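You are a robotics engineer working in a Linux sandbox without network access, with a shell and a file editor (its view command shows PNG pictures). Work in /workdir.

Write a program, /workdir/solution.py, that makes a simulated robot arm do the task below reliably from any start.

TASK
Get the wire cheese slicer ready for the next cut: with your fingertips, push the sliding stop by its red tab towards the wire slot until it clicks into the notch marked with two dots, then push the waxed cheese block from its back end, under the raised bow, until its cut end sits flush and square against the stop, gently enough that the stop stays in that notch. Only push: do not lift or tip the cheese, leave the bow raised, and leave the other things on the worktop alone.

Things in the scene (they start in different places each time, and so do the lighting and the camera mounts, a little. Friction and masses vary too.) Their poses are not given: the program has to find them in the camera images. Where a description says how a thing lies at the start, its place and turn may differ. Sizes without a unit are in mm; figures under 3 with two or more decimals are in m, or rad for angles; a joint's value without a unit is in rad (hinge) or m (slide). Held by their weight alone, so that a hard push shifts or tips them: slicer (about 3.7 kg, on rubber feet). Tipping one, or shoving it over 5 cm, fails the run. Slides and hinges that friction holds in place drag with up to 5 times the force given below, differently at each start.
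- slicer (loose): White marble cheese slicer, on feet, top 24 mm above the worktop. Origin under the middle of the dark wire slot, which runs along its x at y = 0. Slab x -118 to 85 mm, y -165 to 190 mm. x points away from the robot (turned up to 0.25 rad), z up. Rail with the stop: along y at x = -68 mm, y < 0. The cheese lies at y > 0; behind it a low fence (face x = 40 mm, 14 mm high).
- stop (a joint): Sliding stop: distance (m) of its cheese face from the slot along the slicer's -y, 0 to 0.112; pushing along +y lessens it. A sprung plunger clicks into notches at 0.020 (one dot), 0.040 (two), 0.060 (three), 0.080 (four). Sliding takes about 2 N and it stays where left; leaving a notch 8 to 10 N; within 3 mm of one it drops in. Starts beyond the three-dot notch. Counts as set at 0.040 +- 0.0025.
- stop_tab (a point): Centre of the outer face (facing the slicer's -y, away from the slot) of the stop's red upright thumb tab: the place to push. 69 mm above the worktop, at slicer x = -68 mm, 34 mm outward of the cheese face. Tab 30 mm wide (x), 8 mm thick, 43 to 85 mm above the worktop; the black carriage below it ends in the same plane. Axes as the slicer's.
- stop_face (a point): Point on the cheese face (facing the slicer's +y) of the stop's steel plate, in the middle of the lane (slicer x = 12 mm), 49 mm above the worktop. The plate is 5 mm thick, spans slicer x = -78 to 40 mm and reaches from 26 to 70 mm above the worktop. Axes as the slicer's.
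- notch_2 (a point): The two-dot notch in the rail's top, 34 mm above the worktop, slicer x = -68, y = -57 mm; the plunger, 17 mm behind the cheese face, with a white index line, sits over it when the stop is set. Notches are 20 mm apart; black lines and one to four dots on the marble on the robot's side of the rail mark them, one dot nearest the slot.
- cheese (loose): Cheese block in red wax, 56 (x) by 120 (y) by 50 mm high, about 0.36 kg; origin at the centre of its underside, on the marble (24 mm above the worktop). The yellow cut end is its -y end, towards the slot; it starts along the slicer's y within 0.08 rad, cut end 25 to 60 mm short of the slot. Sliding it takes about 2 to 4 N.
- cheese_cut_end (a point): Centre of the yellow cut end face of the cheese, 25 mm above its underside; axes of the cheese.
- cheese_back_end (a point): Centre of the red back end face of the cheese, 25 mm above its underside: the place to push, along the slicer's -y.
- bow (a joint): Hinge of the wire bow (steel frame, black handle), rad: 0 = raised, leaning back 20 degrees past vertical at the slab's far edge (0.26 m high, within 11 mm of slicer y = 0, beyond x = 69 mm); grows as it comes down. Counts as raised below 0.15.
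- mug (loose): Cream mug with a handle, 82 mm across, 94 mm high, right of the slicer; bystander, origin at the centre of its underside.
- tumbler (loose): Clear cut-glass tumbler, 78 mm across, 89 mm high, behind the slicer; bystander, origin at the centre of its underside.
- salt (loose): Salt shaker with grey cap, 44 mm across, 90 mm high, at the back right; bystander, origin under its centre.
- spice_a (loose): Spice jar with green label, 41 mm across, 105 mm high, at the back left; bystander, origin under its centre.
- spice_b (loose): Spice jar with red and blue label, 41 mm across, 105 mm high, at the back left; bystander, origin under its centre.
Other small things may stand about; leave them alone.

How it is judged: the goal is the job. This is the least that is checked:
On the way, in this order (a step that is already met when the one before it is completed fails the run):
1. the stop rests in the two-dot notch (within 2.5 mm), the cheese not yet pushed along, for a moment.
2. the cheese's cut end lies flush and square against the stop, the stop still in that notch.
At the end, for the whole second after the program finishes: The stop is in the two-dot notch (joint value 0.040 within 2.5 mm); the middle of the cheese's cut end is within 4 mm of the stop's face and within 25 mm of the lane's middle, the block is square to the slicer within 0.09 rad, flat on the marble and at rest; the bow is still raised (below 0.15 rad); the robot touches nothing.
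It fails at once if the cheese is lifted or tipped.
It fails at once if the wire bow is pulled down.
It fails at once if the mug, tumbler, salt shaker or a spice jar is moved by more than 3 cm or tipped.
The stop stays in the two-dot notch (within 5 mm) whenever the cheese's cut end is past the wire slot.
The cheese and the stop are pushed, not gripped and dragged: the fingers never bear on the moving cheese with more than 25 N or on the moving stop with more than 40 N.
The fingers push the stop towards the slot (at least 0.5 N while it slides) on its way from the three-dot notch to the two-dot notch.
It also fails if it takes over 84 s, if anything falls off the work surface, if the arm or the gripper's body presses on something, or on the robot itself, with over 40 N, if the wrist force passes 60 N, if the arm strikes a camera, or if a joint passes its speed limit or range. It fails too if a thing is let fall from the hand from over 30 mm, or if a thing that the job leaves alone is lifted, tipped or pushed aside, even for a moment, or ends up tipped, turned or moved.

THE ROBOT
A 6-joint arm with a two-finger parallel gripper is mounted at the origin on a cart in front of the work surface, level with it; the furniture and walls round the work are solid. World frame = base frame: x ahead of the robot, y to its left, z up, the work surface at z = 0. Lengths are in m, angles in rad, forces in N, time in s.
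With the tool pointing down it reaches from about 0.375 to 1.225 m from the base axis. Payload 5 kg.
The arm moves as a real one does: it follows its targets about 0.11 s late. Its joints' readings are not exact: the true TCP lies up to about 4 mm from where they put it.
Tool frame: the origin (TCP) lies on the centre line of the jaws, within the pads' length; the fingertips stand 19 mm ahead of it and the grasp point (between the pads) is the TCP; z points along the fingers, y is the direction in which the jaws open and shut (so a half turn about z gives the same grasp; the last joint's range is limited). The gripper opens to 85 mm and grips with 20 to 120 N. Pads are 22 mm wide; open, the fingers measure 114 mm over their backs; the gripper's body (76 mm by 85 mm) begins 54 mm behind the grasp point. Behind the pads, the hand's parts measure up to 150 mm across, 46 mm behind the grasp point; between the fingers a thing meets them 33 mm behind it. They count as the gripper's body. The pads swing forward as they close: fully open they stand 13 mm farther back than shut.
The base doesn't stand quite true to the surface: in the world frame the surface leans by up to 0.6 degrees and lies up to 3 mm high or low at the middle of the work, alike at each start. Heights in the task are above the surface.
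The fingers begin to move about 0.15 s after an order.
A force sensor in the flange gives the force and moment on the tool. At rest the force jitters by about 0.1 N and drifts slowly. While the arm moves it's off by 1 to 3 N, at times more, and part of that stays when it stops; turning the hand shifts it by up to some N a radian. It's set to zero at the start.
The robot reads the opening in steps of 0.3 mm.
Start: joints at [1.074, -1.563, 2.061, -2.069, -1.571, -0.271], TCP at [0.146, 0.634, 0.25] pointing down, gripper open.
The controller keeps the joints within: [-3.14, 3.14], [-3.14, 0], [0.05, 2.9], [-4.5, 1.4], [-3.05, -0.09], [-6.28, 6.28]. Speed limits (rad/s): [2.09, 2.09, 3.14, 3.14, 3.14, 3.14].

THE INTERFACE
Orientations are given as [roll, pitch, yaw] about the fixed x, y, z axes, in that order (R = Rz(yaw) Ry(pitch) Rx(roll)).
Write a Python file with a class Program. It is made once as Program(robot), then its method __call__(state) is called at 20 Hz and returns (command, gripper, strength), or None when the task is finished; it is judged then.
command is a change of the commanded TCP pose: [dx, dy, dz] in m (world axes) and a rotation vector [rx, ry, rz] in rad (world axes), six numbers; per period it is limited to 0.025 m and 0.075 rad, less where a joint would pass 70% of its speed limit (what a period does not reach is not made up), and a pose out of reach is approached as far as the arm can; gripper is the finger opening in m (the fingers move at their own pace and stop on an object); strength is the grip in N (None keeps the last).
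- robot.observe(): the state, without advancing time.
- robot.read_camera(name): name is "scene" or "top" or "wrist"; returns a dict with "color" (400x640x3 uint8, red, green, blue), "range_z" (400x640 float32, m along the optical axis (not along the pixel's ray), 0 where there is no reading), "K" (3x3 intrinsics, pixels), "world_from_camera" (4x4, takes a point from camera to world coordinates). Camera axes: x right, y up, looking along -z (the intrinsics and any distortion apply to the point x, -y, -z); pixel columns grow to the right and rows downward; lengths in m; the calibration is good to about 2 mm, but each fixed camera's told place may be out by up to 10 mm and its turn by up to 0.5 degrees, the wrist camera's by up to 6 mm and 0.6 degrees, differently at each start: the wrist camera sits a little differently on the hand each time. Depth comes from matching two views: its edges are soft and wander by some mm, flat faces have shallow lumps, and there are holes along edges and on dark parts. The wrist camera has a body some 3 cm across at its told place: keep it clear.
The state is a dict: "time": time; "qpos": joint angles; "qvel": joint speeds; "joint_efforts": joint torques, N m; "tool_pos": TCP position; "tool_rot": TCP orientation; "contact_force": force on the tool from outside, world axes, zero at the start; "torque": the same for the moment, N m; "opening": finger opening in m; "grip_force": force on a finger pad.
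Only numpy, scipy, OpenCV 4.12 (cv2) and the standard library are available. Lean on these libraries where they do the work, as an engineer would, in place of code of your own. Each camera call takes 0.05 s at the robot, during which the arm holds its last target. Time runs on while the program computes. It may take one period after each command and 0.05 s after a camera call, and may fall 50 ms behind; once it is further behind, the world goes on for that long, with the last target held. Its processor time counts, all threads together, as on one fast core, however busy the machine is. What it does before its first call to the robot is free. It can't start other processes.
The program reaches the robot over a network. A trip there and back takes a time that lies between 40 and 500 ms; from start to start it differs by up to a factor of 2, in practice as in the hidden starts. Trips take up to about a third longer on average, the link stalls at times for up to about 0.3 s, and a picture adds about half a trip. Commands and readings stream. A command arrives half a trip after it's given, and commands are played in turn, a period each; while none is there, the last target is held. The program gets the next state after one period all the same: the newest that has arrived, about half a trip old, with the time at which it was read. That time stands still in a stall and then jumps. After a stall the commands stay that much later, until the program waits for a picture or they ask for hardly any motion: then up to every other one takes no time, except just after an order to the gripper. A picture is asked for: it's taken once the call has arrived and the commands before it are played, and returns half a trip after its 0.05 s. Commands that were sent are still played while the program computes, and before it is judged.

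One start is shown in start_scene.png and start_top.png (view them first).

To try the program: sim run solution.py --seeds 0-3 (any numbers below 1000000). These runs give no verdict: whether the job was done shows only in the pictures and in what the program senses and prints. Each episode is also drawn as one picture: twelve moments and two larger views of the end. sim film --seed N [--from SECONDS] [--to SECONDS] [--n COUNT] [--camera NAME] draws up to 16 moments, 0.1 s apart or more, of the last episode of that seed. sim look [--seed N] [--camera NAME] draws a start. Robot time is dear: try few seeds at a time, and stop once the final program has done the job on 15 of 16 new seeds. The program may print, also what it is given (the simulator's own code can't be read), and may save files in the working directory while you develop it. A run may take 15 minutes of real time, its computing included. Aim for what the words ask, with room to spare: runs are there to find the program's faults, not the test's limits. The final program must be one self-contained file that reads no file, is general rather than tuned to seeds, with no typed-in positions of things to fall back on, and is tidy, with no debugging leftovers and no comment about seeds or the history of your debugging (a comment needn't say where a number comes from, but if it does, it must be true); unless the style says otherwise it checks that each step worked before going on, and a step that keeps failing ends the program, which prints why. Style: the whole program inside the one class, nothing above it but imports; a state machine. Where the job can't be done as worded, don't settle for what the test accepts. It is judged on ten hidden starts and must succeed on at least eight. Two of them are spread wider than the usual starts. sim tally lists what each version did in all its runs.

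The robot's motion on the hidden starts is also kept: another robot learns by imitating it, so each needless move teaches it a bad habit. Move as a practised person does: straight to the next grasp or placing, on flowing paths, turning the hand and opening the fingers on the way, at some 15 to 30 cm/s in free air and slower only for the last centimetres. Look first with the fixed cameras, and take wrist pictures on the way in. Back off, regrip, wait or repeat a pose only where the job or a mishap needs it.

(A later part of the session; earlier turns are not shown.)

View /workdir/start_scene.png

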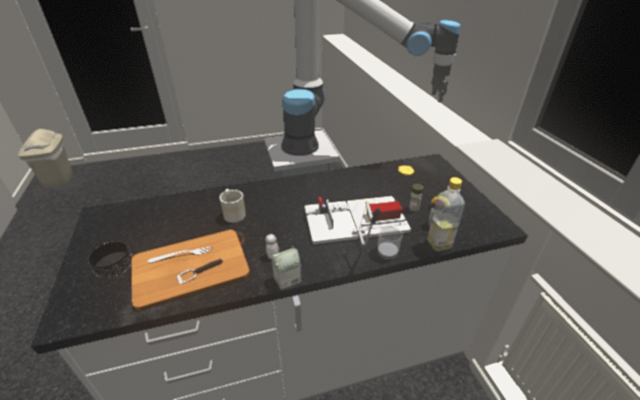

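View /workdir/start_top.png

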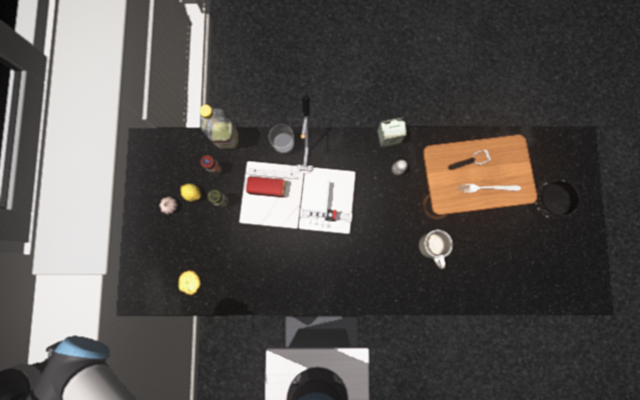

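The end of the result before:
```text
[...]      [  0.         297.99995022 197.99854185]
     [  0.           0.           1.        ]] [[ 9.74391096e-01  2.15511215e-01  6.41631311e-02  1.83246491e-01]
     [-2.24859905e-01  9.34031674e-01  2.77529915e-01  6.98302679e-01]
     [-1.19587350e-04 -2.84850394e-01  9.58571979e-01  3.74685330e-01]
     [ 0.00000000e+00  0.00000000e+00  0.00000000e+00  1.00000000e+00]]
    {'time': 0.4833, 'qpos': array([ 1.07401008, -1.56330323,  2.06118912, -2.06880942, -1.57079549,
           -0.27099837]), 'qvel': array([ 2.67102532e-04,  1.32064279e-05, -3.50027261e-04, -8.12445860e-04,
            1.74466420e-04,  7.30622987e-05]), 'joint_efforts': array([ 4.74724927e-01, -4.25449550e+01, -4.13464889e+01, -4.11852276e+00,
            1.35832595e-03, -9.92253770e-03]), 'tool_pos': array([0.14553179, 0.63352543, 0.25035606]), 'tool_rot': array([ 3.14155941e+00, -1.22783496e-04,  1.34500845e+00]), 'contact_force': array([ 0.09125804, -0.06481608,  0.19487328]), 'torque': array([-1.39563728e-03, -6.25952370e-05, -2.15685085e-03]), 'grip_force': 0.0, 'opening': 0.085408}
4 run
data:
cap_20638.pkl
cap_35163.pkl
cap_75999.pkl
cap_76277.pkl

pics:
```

```bash
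cd /workdir; cat > dev/v.py <<'E'
import numpy as np,pickle,glob,cv2
from scipy.spatial.transform import Rotation as R
def cloud(c):
    z=c['range_z'];K=c['K'];v,u=np.indices(z.shape)
    p=np.stack([(u-K[0,2])/K[0,0]*z,-(v-K[1,2])/K[1,1]*z,-z],-1)
    T=c['world_from_camera'];return p@T[:3,:3].T+T[:3,3]
if __name__=='__main__':
  rows=[]
  for f in sorted(glob.glob('data/cap*')):
    d=pickle.load(open(f,'rb'));c=d['top'];P=cloud(c)
    h=cv2.applyColorMap(np.clip((P[...,2]+.02)/.12*255,0,255).astype('u1'),cv2.COLORMAP_TURBO);h[c['range_z']==0]=0
    s=np.s_[120:270,200:420]
    rows.append(np.hstack([cv2.resize(x[s],None,fx=3.5,fy=3.5,interpolation=cv2.INTER_CUBIC) for x in (c['color'][...,::-1],h)]))
  cv2.imwrite('pics/a.png',np.vstack(rows))
  st=d['state'];T=np.eye(4);T[:3,:3]=R.from_euler('xyz',st['tool_rot']).as_matrix();T[:3,3]=st['tool_pos']
  print(np.linalg.inv(T)@d['wrist']['world_from_camera'])
  cv2.imwrite('pics/b.png',cv2.resize(d['wrist']['color'][...,::-1],None,fx=2,fy=2))
E
python3 dev/v.py
```

View /workdir/pics/a.png

View /workdir/pics/b.png

```text
[[-1.00939359e-03  9.58542506e-01  2.84947794e-01  7.15979090e-02]
 [ 9.99999478e-01  9.22795378e-04  4.38166104e-04  2.22586790e-02]
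 [ 1.57052328e-04  2.84948088e-01 -9.58542937e-01 -1.24332390e-01]
 [ 0.00000000e+00  0.00000000e+00  0.00000000e+00  1.00000000e+00]]
```

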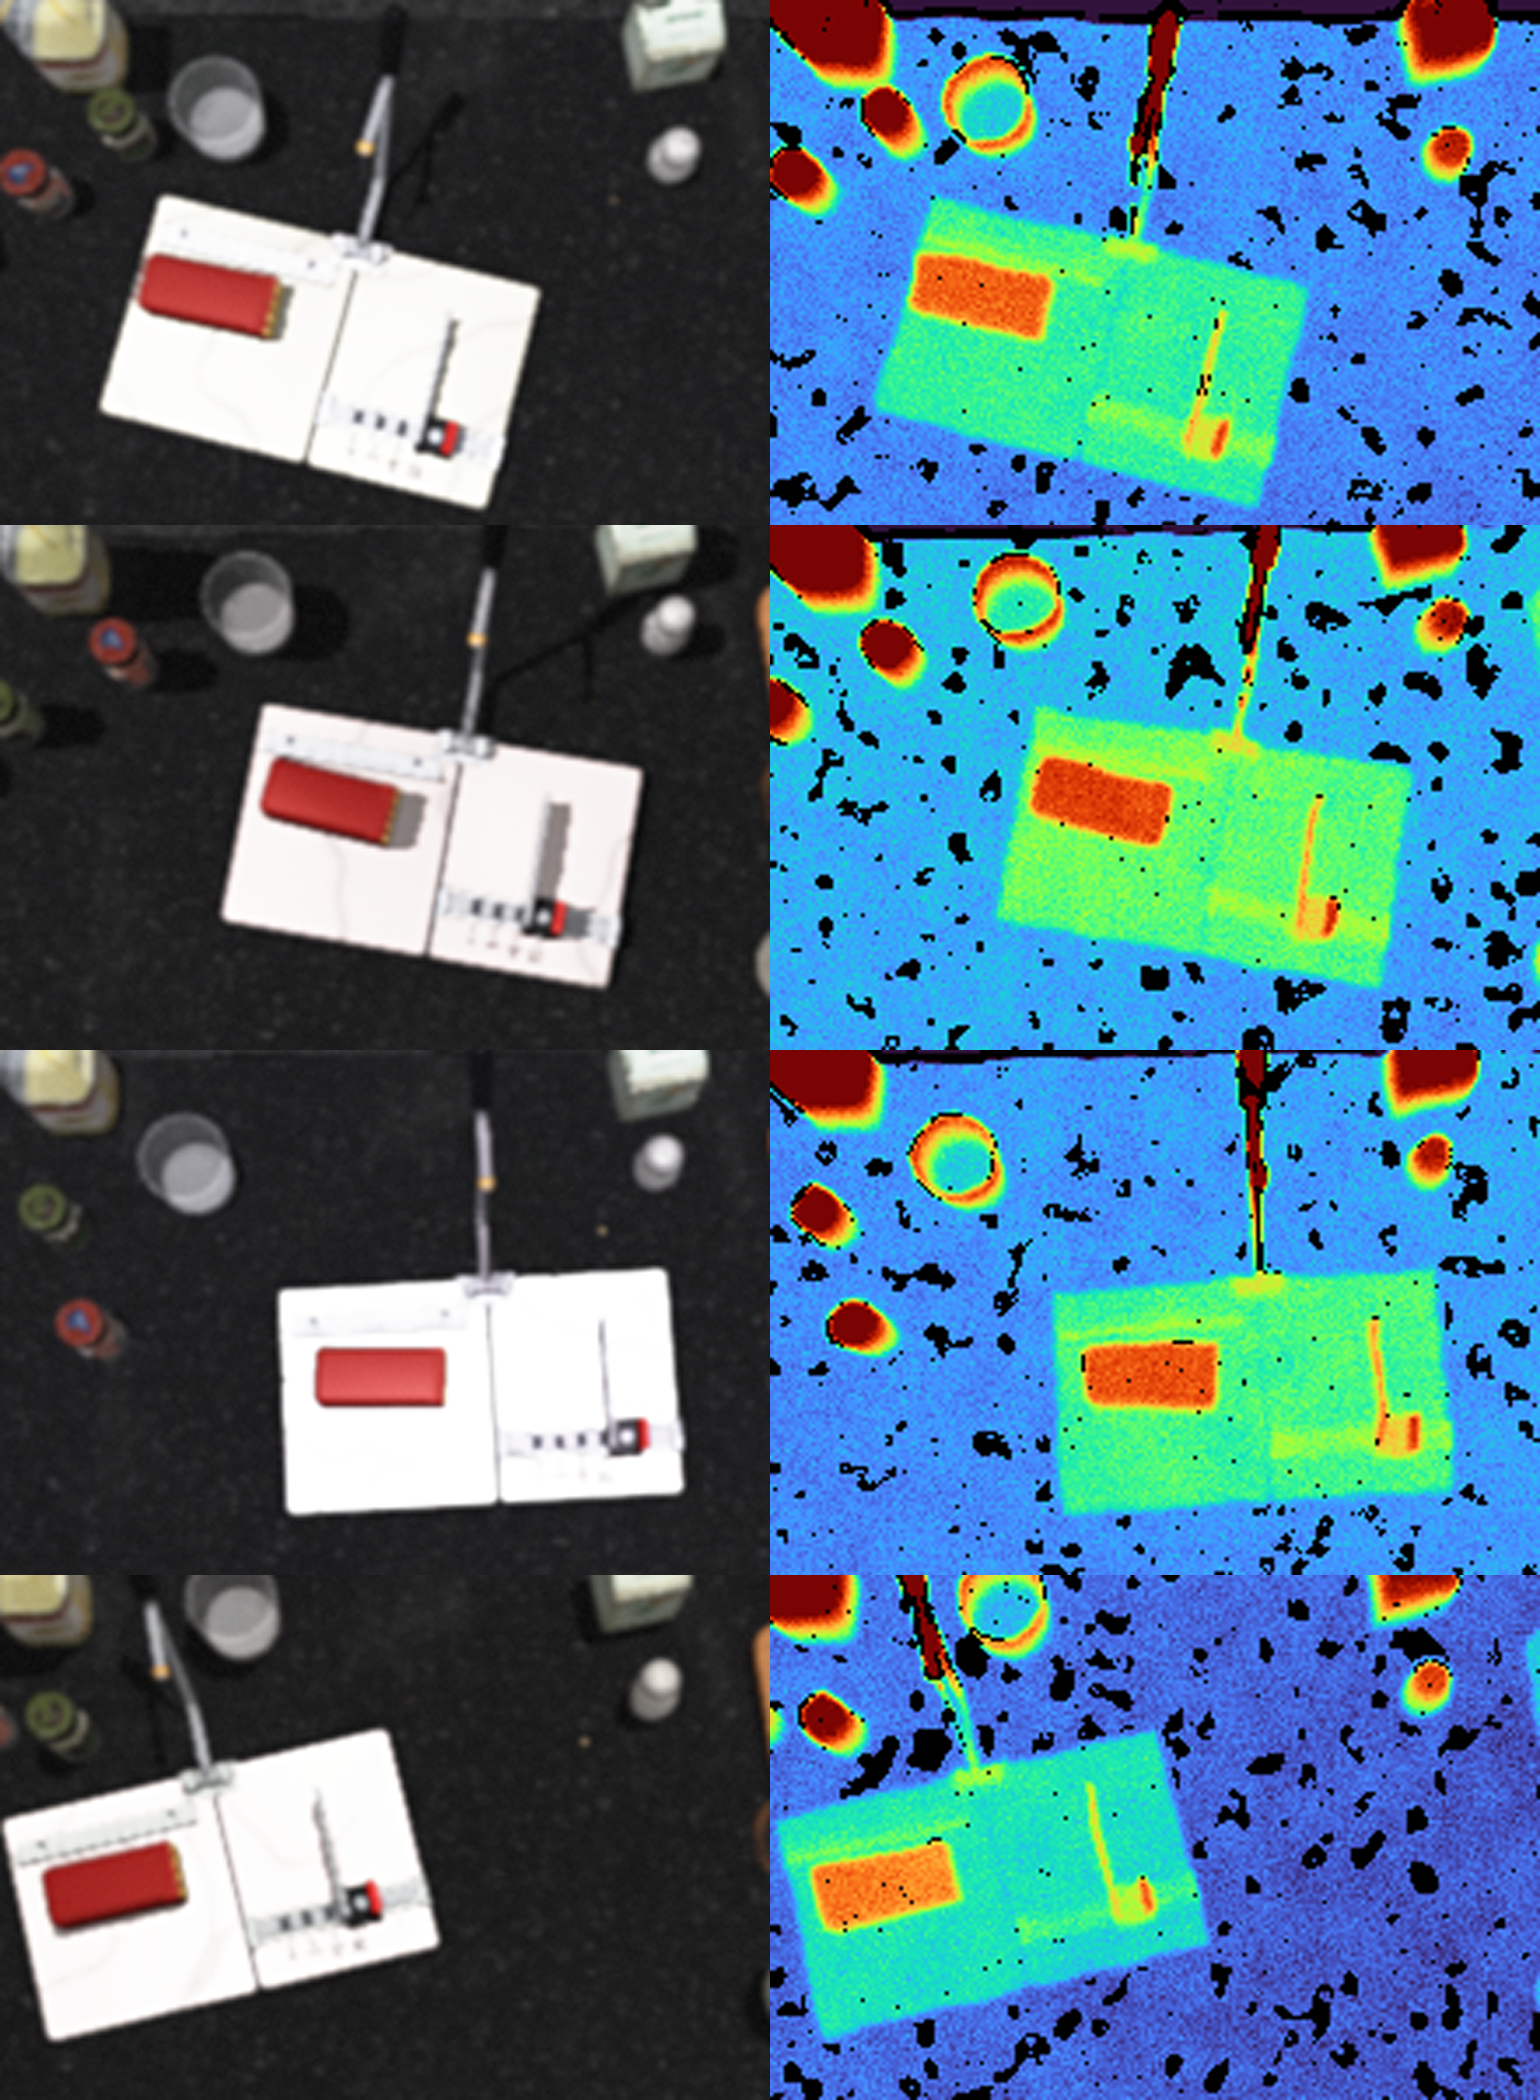

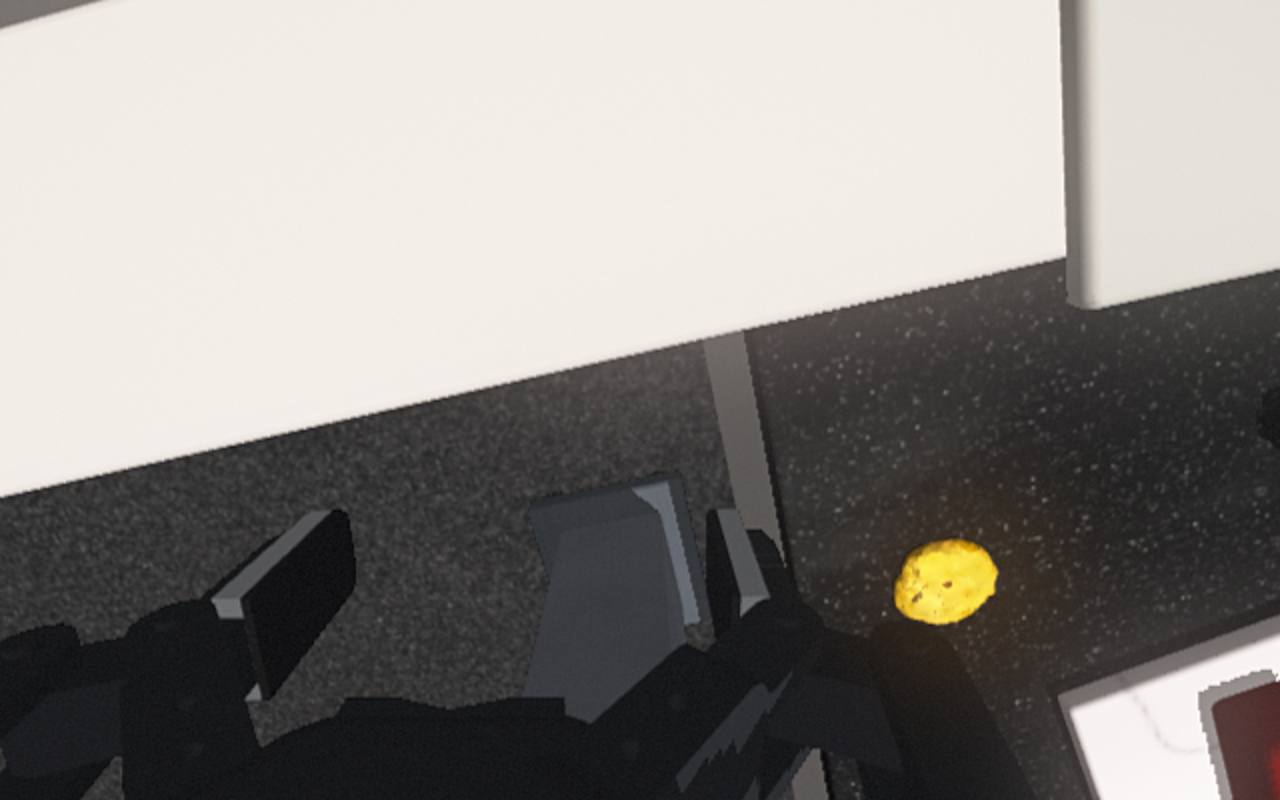

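```bash
cd /workdir; cat > dev/e1.py <<'E'
import numpy as np, pickle, cv2
from scipy.spatial.transform import Rotation as R
def cloud(c):
    z=c['range_z'];K=c['K'];v,u=np.indices(z.shape)
    p=np.stack([(u-K[0,2])/K[0,0]*z,-(v-K[1,2])/K[1,1]*z,-z],-1)
    T=c['world_from_camera'];return p@T[:3,:3].T+T[:3,3]
class Program:
    def __init__(s, robot):
        s.r=robot; s.g=s.run(); s.op=0.0; s.shots=[]
    def __call__(s,st):
        s.st=st
        c=next(s.g,None)
        return None if c is None else (c,s.op,20)
    def mv(s,p,yaw,v=.25):
        p0=s.p.copy();y0=s.yaw;n=int(max(np.linalg.norm(p-p0)/v*1.5,.5)*20);l=0
        for i in range(1,n+1):
            f=i/n;f=f*f*(3-2*f);yield np.r_[(p-p0)*(f-l),0,0,(yaw-y0)*(f-l)];l=f
        s.p=p;s.yaw=yaw
    def shot(s):
        for i in range(5): yield np.zeros(6)
        c=s.r.read_camera('wrist');c['st']=s.r.observe();s.shots.append(c);print(c['st']['time'],c['st']['tool_pos']-s.p,c['st']['opening'])
    def run(s):
        s.p=s.st['tool_pos'].copy();s.yaw=s.st['tool_rot'][2]
        c=s.r.read_camera('top');s.shots.append(c);P=cloud(c)
        m=((c['color'].min(2)>150)&(abs(P[...,2]-.024)<.025)&(P[...,0]>.35)&(abs(P[...,1])<.4)).astype('u1')
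        m=cv2.morphologyEx(cv2.morphologyEx(m,cv2.MORPH_CLOSE,np.ones((3,3))),cv2.MORPH_OPEN,np.ones((5,5)))
        n,l,stt,_=cv2.connectedComponentsWithStats(m);k=1+stt[1:,4].argmax()
        (cx,cy),(w,h),a=cv2.minAreaRect((P[(l==k)&(c['range_z']>0)][:,:2]*1000).astype('f4'))
        a=(np.radians(a)+np.pi/4)%(np.pi/2)-np.pi/4;print(cx,cy,w,h,a)
        Rz=R.from_euler('z',a).as_matrix();o=np.r_[cx,cy,0]/1000-Rz@[-.0165,.0125,0]
        W=lambda *q:o+Rz@np.array(q)
        y=a+np.pi/2
        yield from s.mv(W(-.08,-.07,.18),y); yield from s.shot()
        yield from s.mv(W(-.068,-.10,.13),y); yield from s.shot()
        s.op=.024
        yield from s.mv(W(-.03,.03,.13),y); yield from s.shot()
        yield from s.mv(W(.0,.13,.13),y); yield from s.shot()
        yield from s.mv(W(.012,.19,.13),y); yield from s.shot()
        pickle.dump((o,a,s.shots),open('data/e1_%d.pkl'%(cx*10),'wb'))
E
sim run dev/e1.py --seeds 0-1; cat > dev/v2.py <<'E'
import pickle,glob,sys;from v import *
f=sorted(glob.glob('data/e1*'))
for j,g in enumerate(f):
  o,a,sh=pickle.load(open(g,'rb'));rows=[]
  for c in sh[1:]:
    P=cloud(c);h=cv2.applyColorMap(np.clip((P[...,2]+.02)/.16*255,0,255).astype('u1'),cv2.COLORMAP_TURBO);h[c['range_z']==0]=0
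    rows.append(np.hstack([c['color'][...,::-1],h]))
  cv2.imwrite('pics/e%d.png'%j,np.vstack(rows))
E
python3 dev/v2.py
```

View /workdir/pics/e0.png

View /workdir/pics/e1.png

```text
seed 0: ran (10.94 s, 0.17 s of it while the program computed)
  peaks (forces smoothed over 0.04 s; joint_speed as a share of its limit): {'wrist_N': 1.59, 'joint_speed': 0.29}
  printed:
    556.4271850585938 78.43961334228516 363.91033935546875 208.6993408203125 -0.24744015583365986
    5.0833 [8.00149574e-07 3.22314612e-06 7.13546138e-06] 0.0
    6.1 [-5.63250922e-06  3.06581596e-06  3.88396187e-06] 0.0
    7.4167 [-7.63174844e-06  6.86568340e-06 -2.15403104e-06] 0.023936
    8.5167 [-1.06758270e-05  1.20838587e-05 -3.79913626e-06] 0.023936
    9.5667 [-5.08541595e-07  5.27604032e-06 -3.25017475e-06] 0.023936
seed 1: ran (10.29 s, 0.11 s of it while the program computed)
  peaks (forces smoothed over 0.04 s; joint_speed as a share of its limit): {'wrist_N': 1.64, 'joint_speed': 0.27}
  printed:
    559.2045288085938 158.38763427734375 208.88580322265625 362.1519470214844 0.223937925661279
    4.7667 [-9.28974987e-08 -4.69206486e-06 -2.68437937e-06] 0.0
    5.7167 [-1.21387237e-05 -3.33766822e-06 -4.32953518e-06] 0.0
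    6.9667 [-3.26059801e-06 -4.16190616e-06 -3.70786324e-06] 0.023936
    8.0083 [-1.17656450e-05  4.74380840e-06 -5.20414519e-06] 0.023936
    8.95 [-1.14751583e-05 -4.14898209e-06 -5.49972137e-06] 0.023936
seed 0 drawn, picture: /workdir/pics/film_6_0.png
seed 1 drawn, picture: /workdir/pics/film_6_1.png
2 run
```

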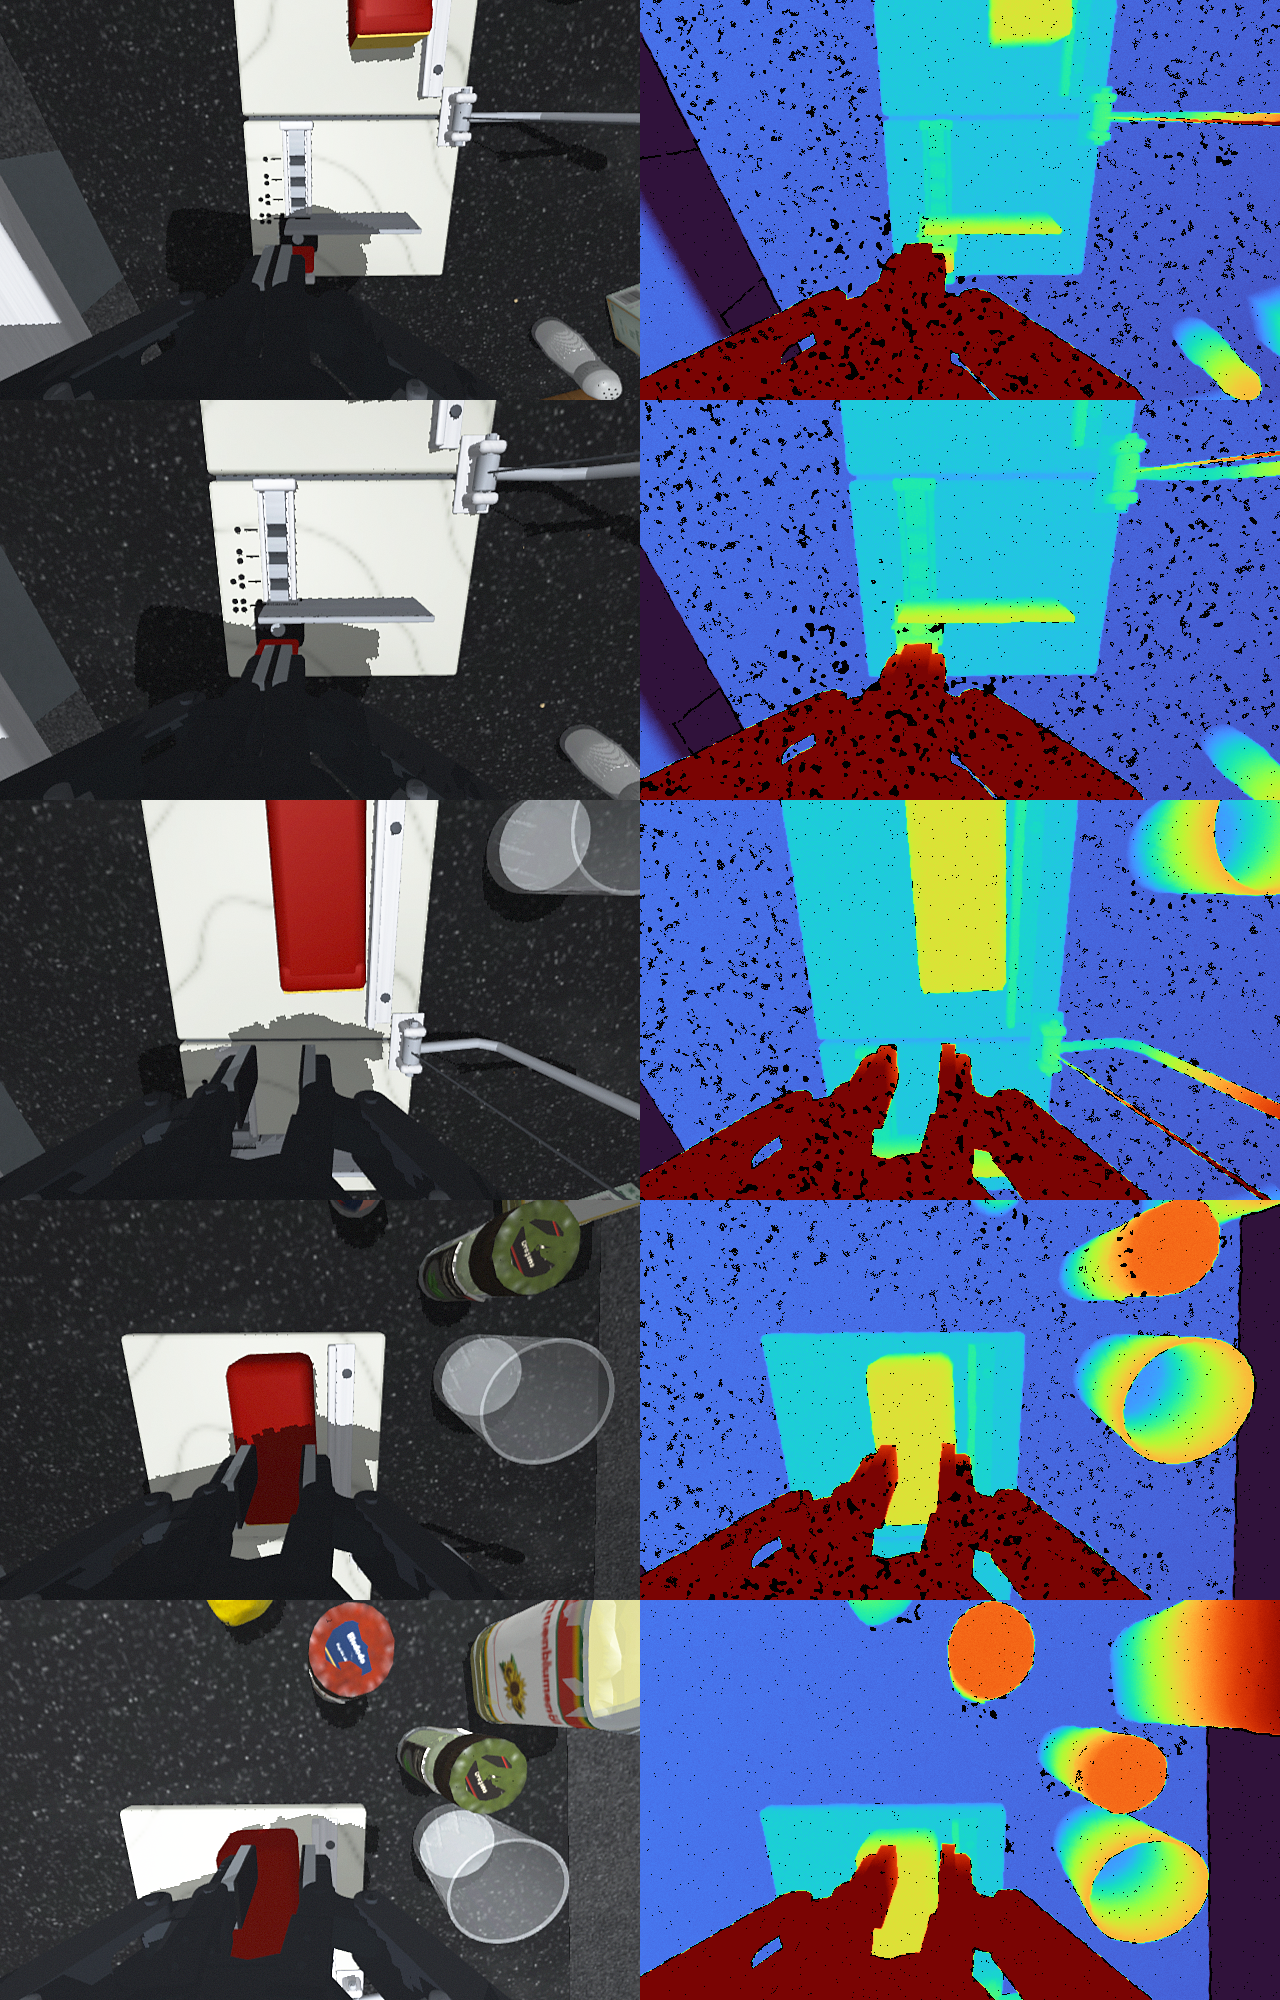

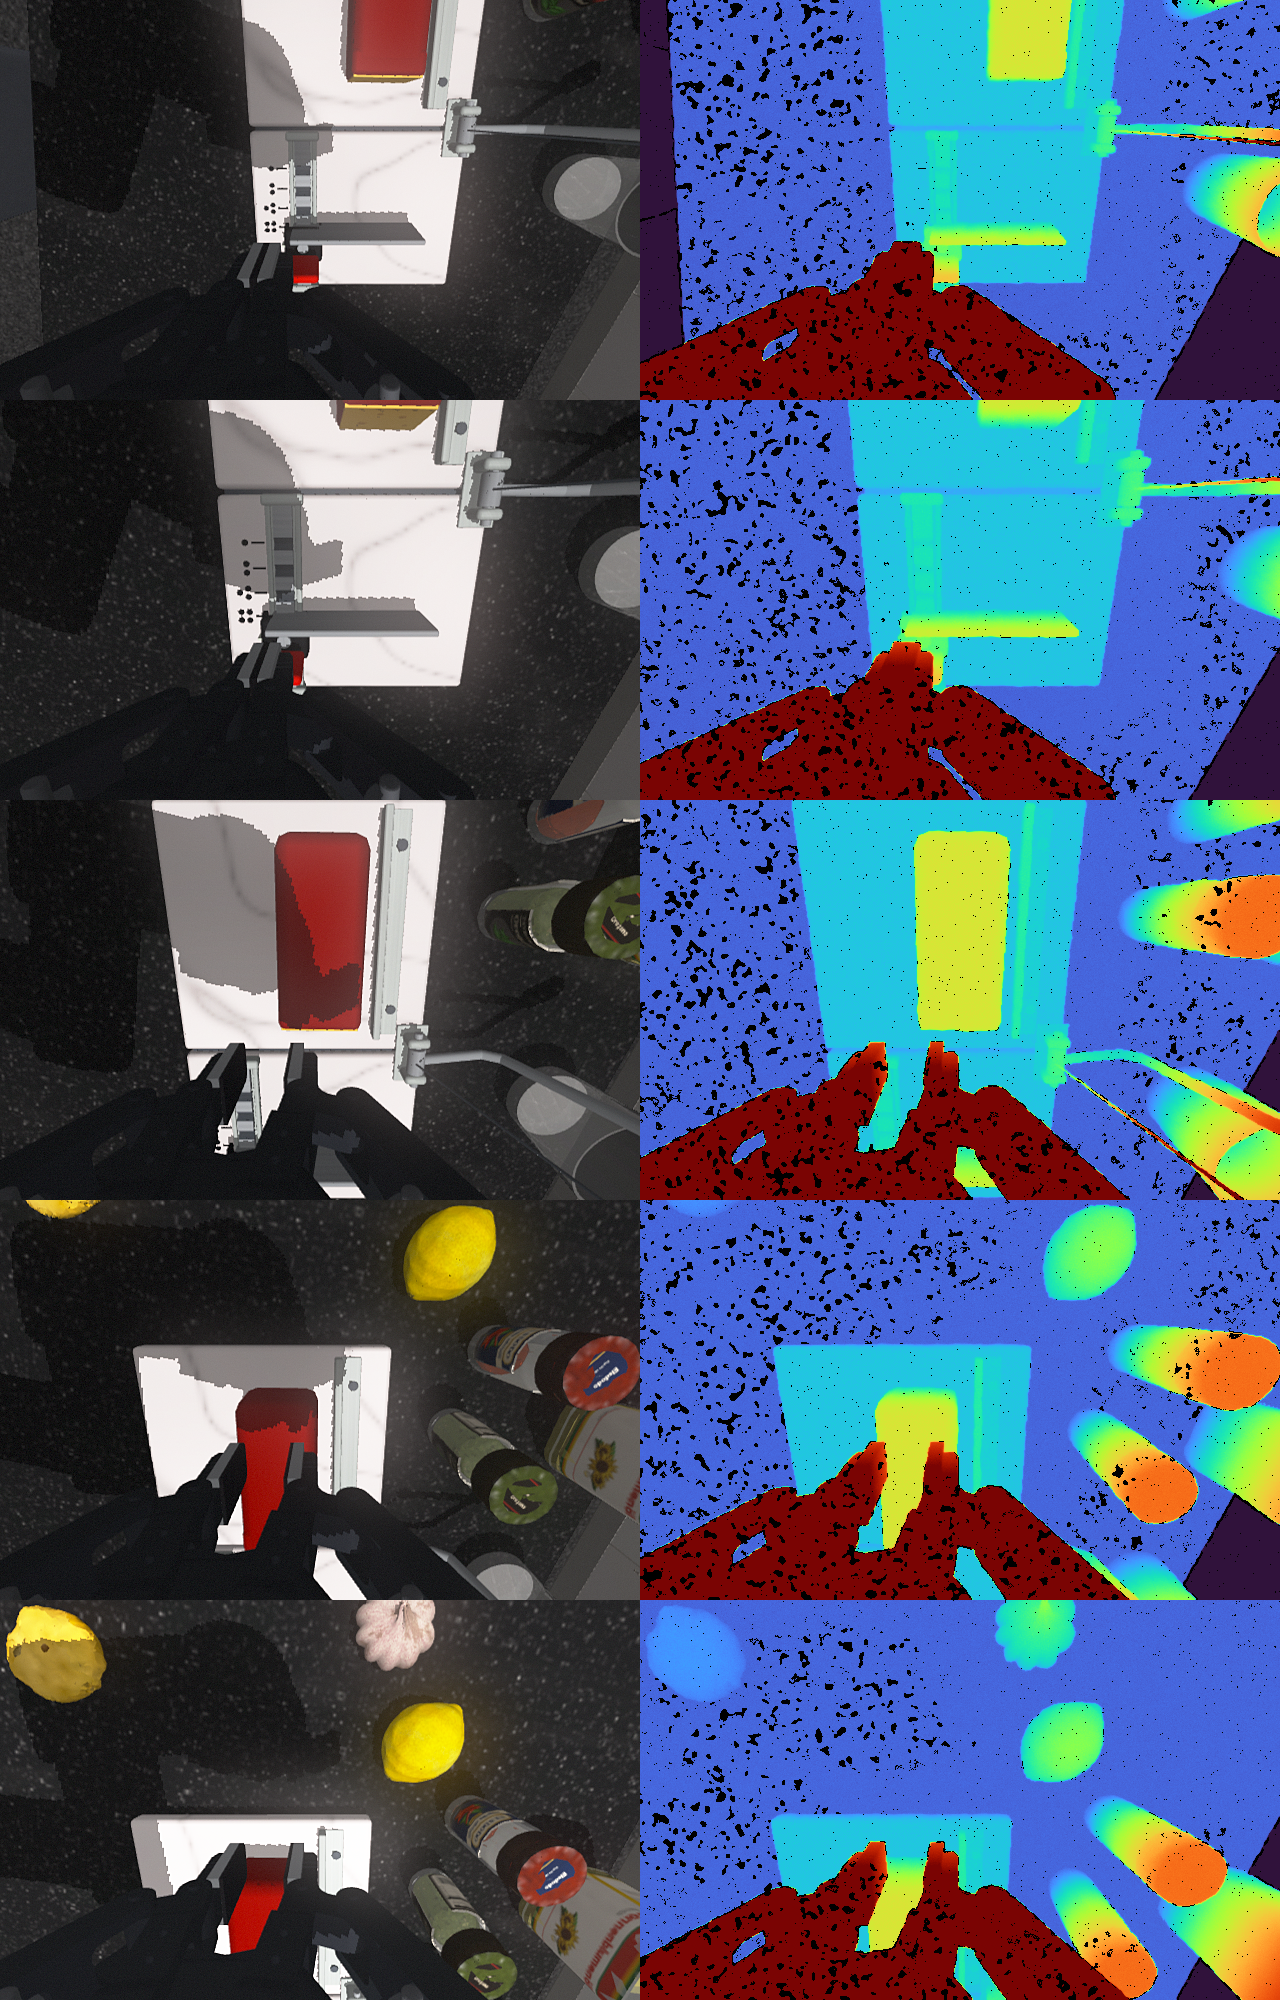

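View /workdir/pics/film_6_1.png

```bash
cd /workdir; cat > dev/v3.py <<'E'
import pickle,glob,sys;from v import *
np.set_printoptions(precision=2,suppress=True,linewidth=160)
f=sorted(glob.glob('data/e1*'));ims=[]
for j,g in enumerate(f):
  o,a,sh=pickle.load(open(g,'rb'));Rz=R.from_euler('z',a).as_matrix()
  for c in sh:
    P=(cloud(c)-o)@Rz*1000;ok=c['range_z']>0
    m=ok&(abs(P[...,0]+16)<90)&(abs(P[...,1]-12)<165)&(abs(P[...,2]-24)<15)
    Q=P[m];A=np.c_[Q[:,:2],np.ones(len(Q))];k=abs(Q[:,2]-np.median(Q[:,2]))<3
    for i in range(5):
        w=np.linalg.lstsq(A[k],Q[k,2],rcond=None)[0];r=Q[:,2]-A@w;k=abs(r)<max(1,2.5*r[k].std())
    print('plane',w*[57,57,1],r[k].std())
    H=P[...,2]-P[...,:2]@w[:2]-w[2]+24
    m=ok&(abs(P[...,0]-12)<20)&(P[...,1]>40)&(P[...,1]<150)&(abs(H-74)<8)
    if m.sum(): print('  cheese top',np.median(H[m]))
    m=ok&(abs(P[...,0]+16)<190)&(abs(P[...,1]-12)<265)&(abs(H)<8);print('  table',np.median(H[m]))
    m=ok&(abs(P[...,0]+10)<35)&(P[...,1]<-50)&(P[...,1]>-130)
    for z in range(32,68,6):
        k=m&(abs(H-z)<3)
        if k.sum()>20: print('  plate',z,k.sum(),np.median(P[k][:,1]).round(2),P[k][:,1].std().round(2))
    if 'st' in c:
        st=c['st'];T=(cloud(c)-st['tool_pos'])@R.from_euler('xyz',st['tool_rot']).as_matrix()*1000
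        k=ok&(abs(T[...,0])<25)&(abs(T[...,1])<35)&(T[...,2]>-15)&(T[...,2]<30)
        print('  finger',np.percentile(T[k],[1,5,50,95,99],axis=0).T.ravel())
  for c in sh[2:4]:
    ims.append(cv2.resize((255*(c['color'][225:305,220:340,::-1]/255)**.6).astype('u1'),None,fx=6,fy=6,interpolation=cv2.INTER_NEAREST))
cv2.imwrite('pics/a.png',np.vstack([np.hstack(ims[:2]),np.hstack(ims[2:])]))
E
python3 dev/v3.py
```

View /workdir/pics/a.png

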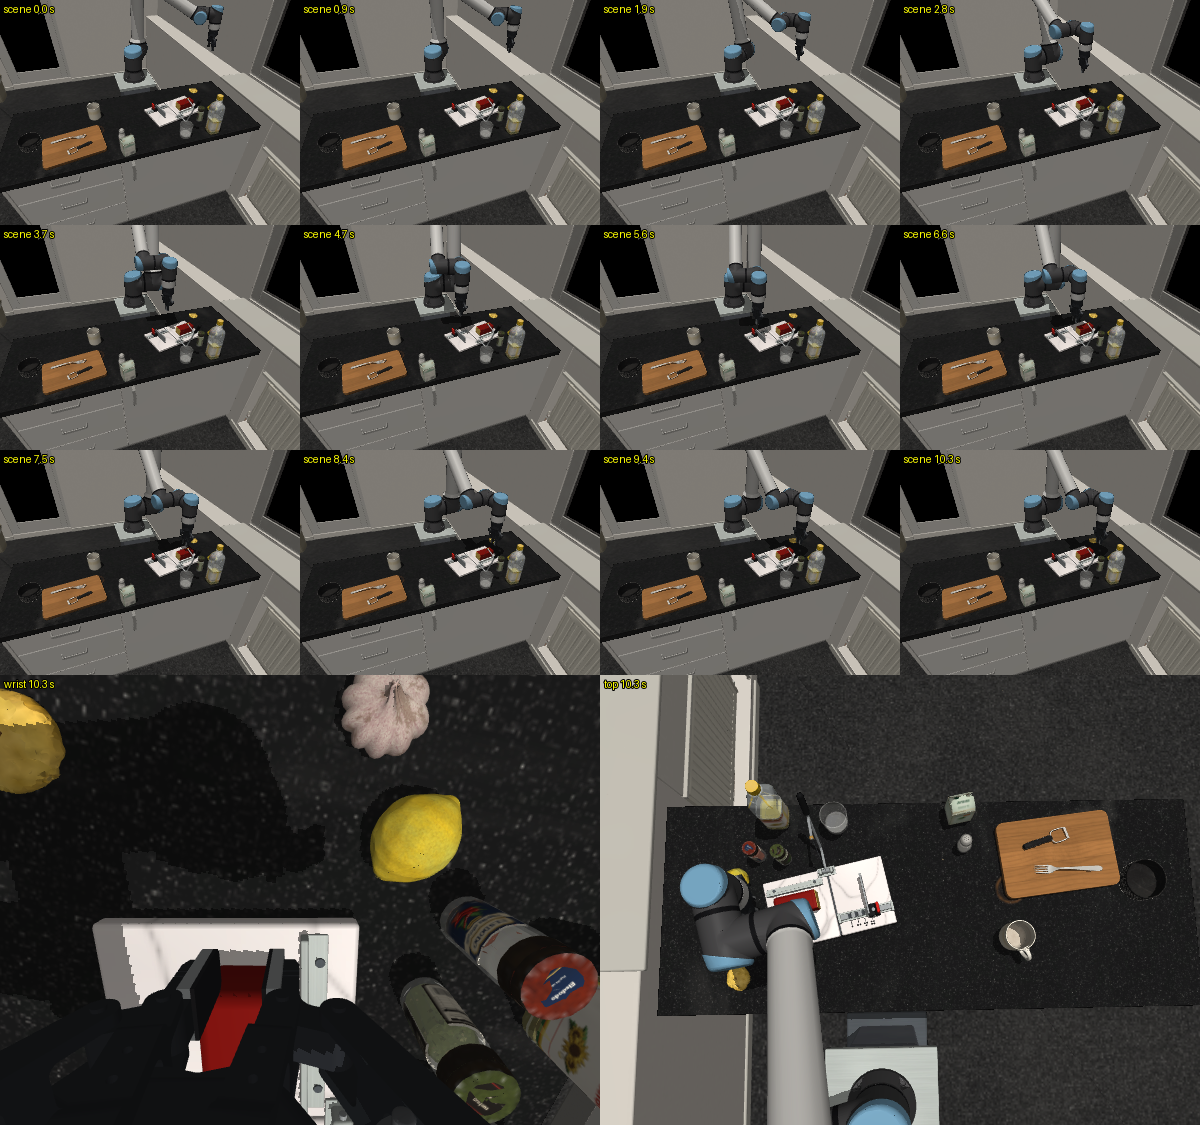

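```text
plane [ 0.61  0.21 25.82] 3.1364101080963676
  cheese top 73.05336726081899
  table -0.4210486607479247
  plate 32 39 -92.47 19.93
plane [-0.4   0.3  23.22] 0.6969020946437052
  cheese top 73.34321524890875
  table -0.2620006759130664
  plate 32 182 -95.18 8.67
  plate 38 167 -95.12 3.62
  plate 44 173 -95.24 2.73
  plate 50 188 -95.26 2.23
  plate 56 198 -95.24 0.33
  plate 62 231 -95.52 2.11
  finger [ -9.51  -0.9    6.41   7.44   7.64 -18.27 -10.06   3.36  15.    15.68 -14.69 -13.88  -3.4   10.83  19.49]
plane [-0.38  0.3  23.4 ] 0.6596791368543471
  table -0.2643658169066594
  plate 32 235 -95.3 8.37
  plate 38 233 -95.31 3.89
  plate 44 239 -95.35 2.11
  plate 50 265 -95.39 0.3
  plate 56 278 -95.48 2.04
  plate 62 328 -95.45 2.46
  finger [ -7.38   0.07   6.     7.48   7.75 -13.28  -9.97   3.67  14.95  15.87 -14.72 -13.68  -3.71  11.16  19.97]
plane [-0.4   0.23 23.72] 0.6578660159277364
  cheese top 73.65311560686332
  table -0.27002983504712574
  plate 32 37 -95.63 15.12
  plate 38 33 -95.37 10.87
  plate 44 32 -95.64 10.04
  plate 50 59 -95.31 7.99
  plate 56 108 -95.26 4.9
  plate 62 146 -95.49 5.47
  finger [-16.61 -11.42   3.23   7.31   7.6  -26.78 -21.61  -9.63  26.23  28.47 -14.69 -13.93  -3.56  13.47  19.68]
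plane [-0.41  0.18 24.3 ] 0.6314490261810635
  cheese top 73.78316044318305
  table -0.3332210254058765
  finger [-17.8  -11.99   3.27   7.25   7.56 -27.11 -21.52  -9.75  25.24  27.49 -14.79 -13.88  -2.24  14.51  22.22]
plane [-0.44  0.02 24.95] 0.6119262993697324
  cheese top 73.77528899950953
  table -0.17611327755604833
  finger [-17.45 -11.83   3.1    7.25   7.56 -26.14 -21.6   -9.7   26.01  27.77 -14.66 -13.81  -3.16  13.4   21.44]
plane [ 1.19  0.46 20.26] 3.0603135581718783
  cheese top 72.59620111724347
  table -0.48842208631291584
  plate 32 33 -89.1 14.57
  plate 44 21 -96.61 3.03
plane [ 0.09  0.14 23.13] 0.6913729986829028
  cheese top 73.780246846099
  table -0.2626486247513995
  plate 32 170 -105.3 8.04
  plate 38 181 -105.15 6.36
  plate 44 185 -105.16 2.03
  plate 50 198 -105.3 0.99
  plate 56 224 -105.52 2.35
  plate 62 228 -105.6 2.35
  finger [ -7.03  -0.18   5.95   8.25   8.5  -19.95 -15.68  -1.12   9.6   10.07 -14.67 -13.67  -3.66  10.9   20.82]
plane [ 0.09  0.13 23.24] 0.6638811592906358
  table -0.28671968576142604
  plate 32 233 -105.5 6.98
  plate 38 255 -105.49 4.94
  plate 44 274 -105.54 3.31
  plate 50 276 -105.56 2.14
  plate 56 323 -105.58 2.4
  plate 62 352 -105.68 1.74
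  finger [-11.79  -1.41   6.21   8.26   8.5  -19.99 -15.55  -1.29   9.53  13.64 -14.64 -13.7   -3.06  12.01  22.94]
plane [ 0.05  0.08 23.06] 0.6692507123327688
  cheese top 73.67007140907076
  table -0.2733178457827776
  plate 38 79 -105.55 7.7
  plate 44 99 -105.53 8.83
  plate 50 125 -105.55 5.22
  plate 56 167 -105.4 5.07
  plate 62 219 -105.64 3.48
  finger [-18.97 -11.39   4.11   8.18   8.42 -29.55 -27.11 -15.56  20.46  21.85 -14.8  -13.83  -3.19  13.2   20.15]
plane [-0.    0.   23.25] 0.6258188968361255
  cheese top 73.54882336788113
  table -0.2472531790371555
  finger [-19.21 -11.23   4.06   8.17   8.47 -30.12 -26.41 -15.55  20.14  21.83 -14.63 -13.58  -2.67  13.73  21.44]
plane [ 0.11 -0.89 25.75] 0.7967920295050316
  cheese top 73.00236959769286
  table 0.630232849877725
  finger [-16.71 -11.12   4.07   8.16   8.45 -30.17 -27.11 -15.6   20.45  21.85 -14.76 -13.67  -2.39  13.93  24.56]
```

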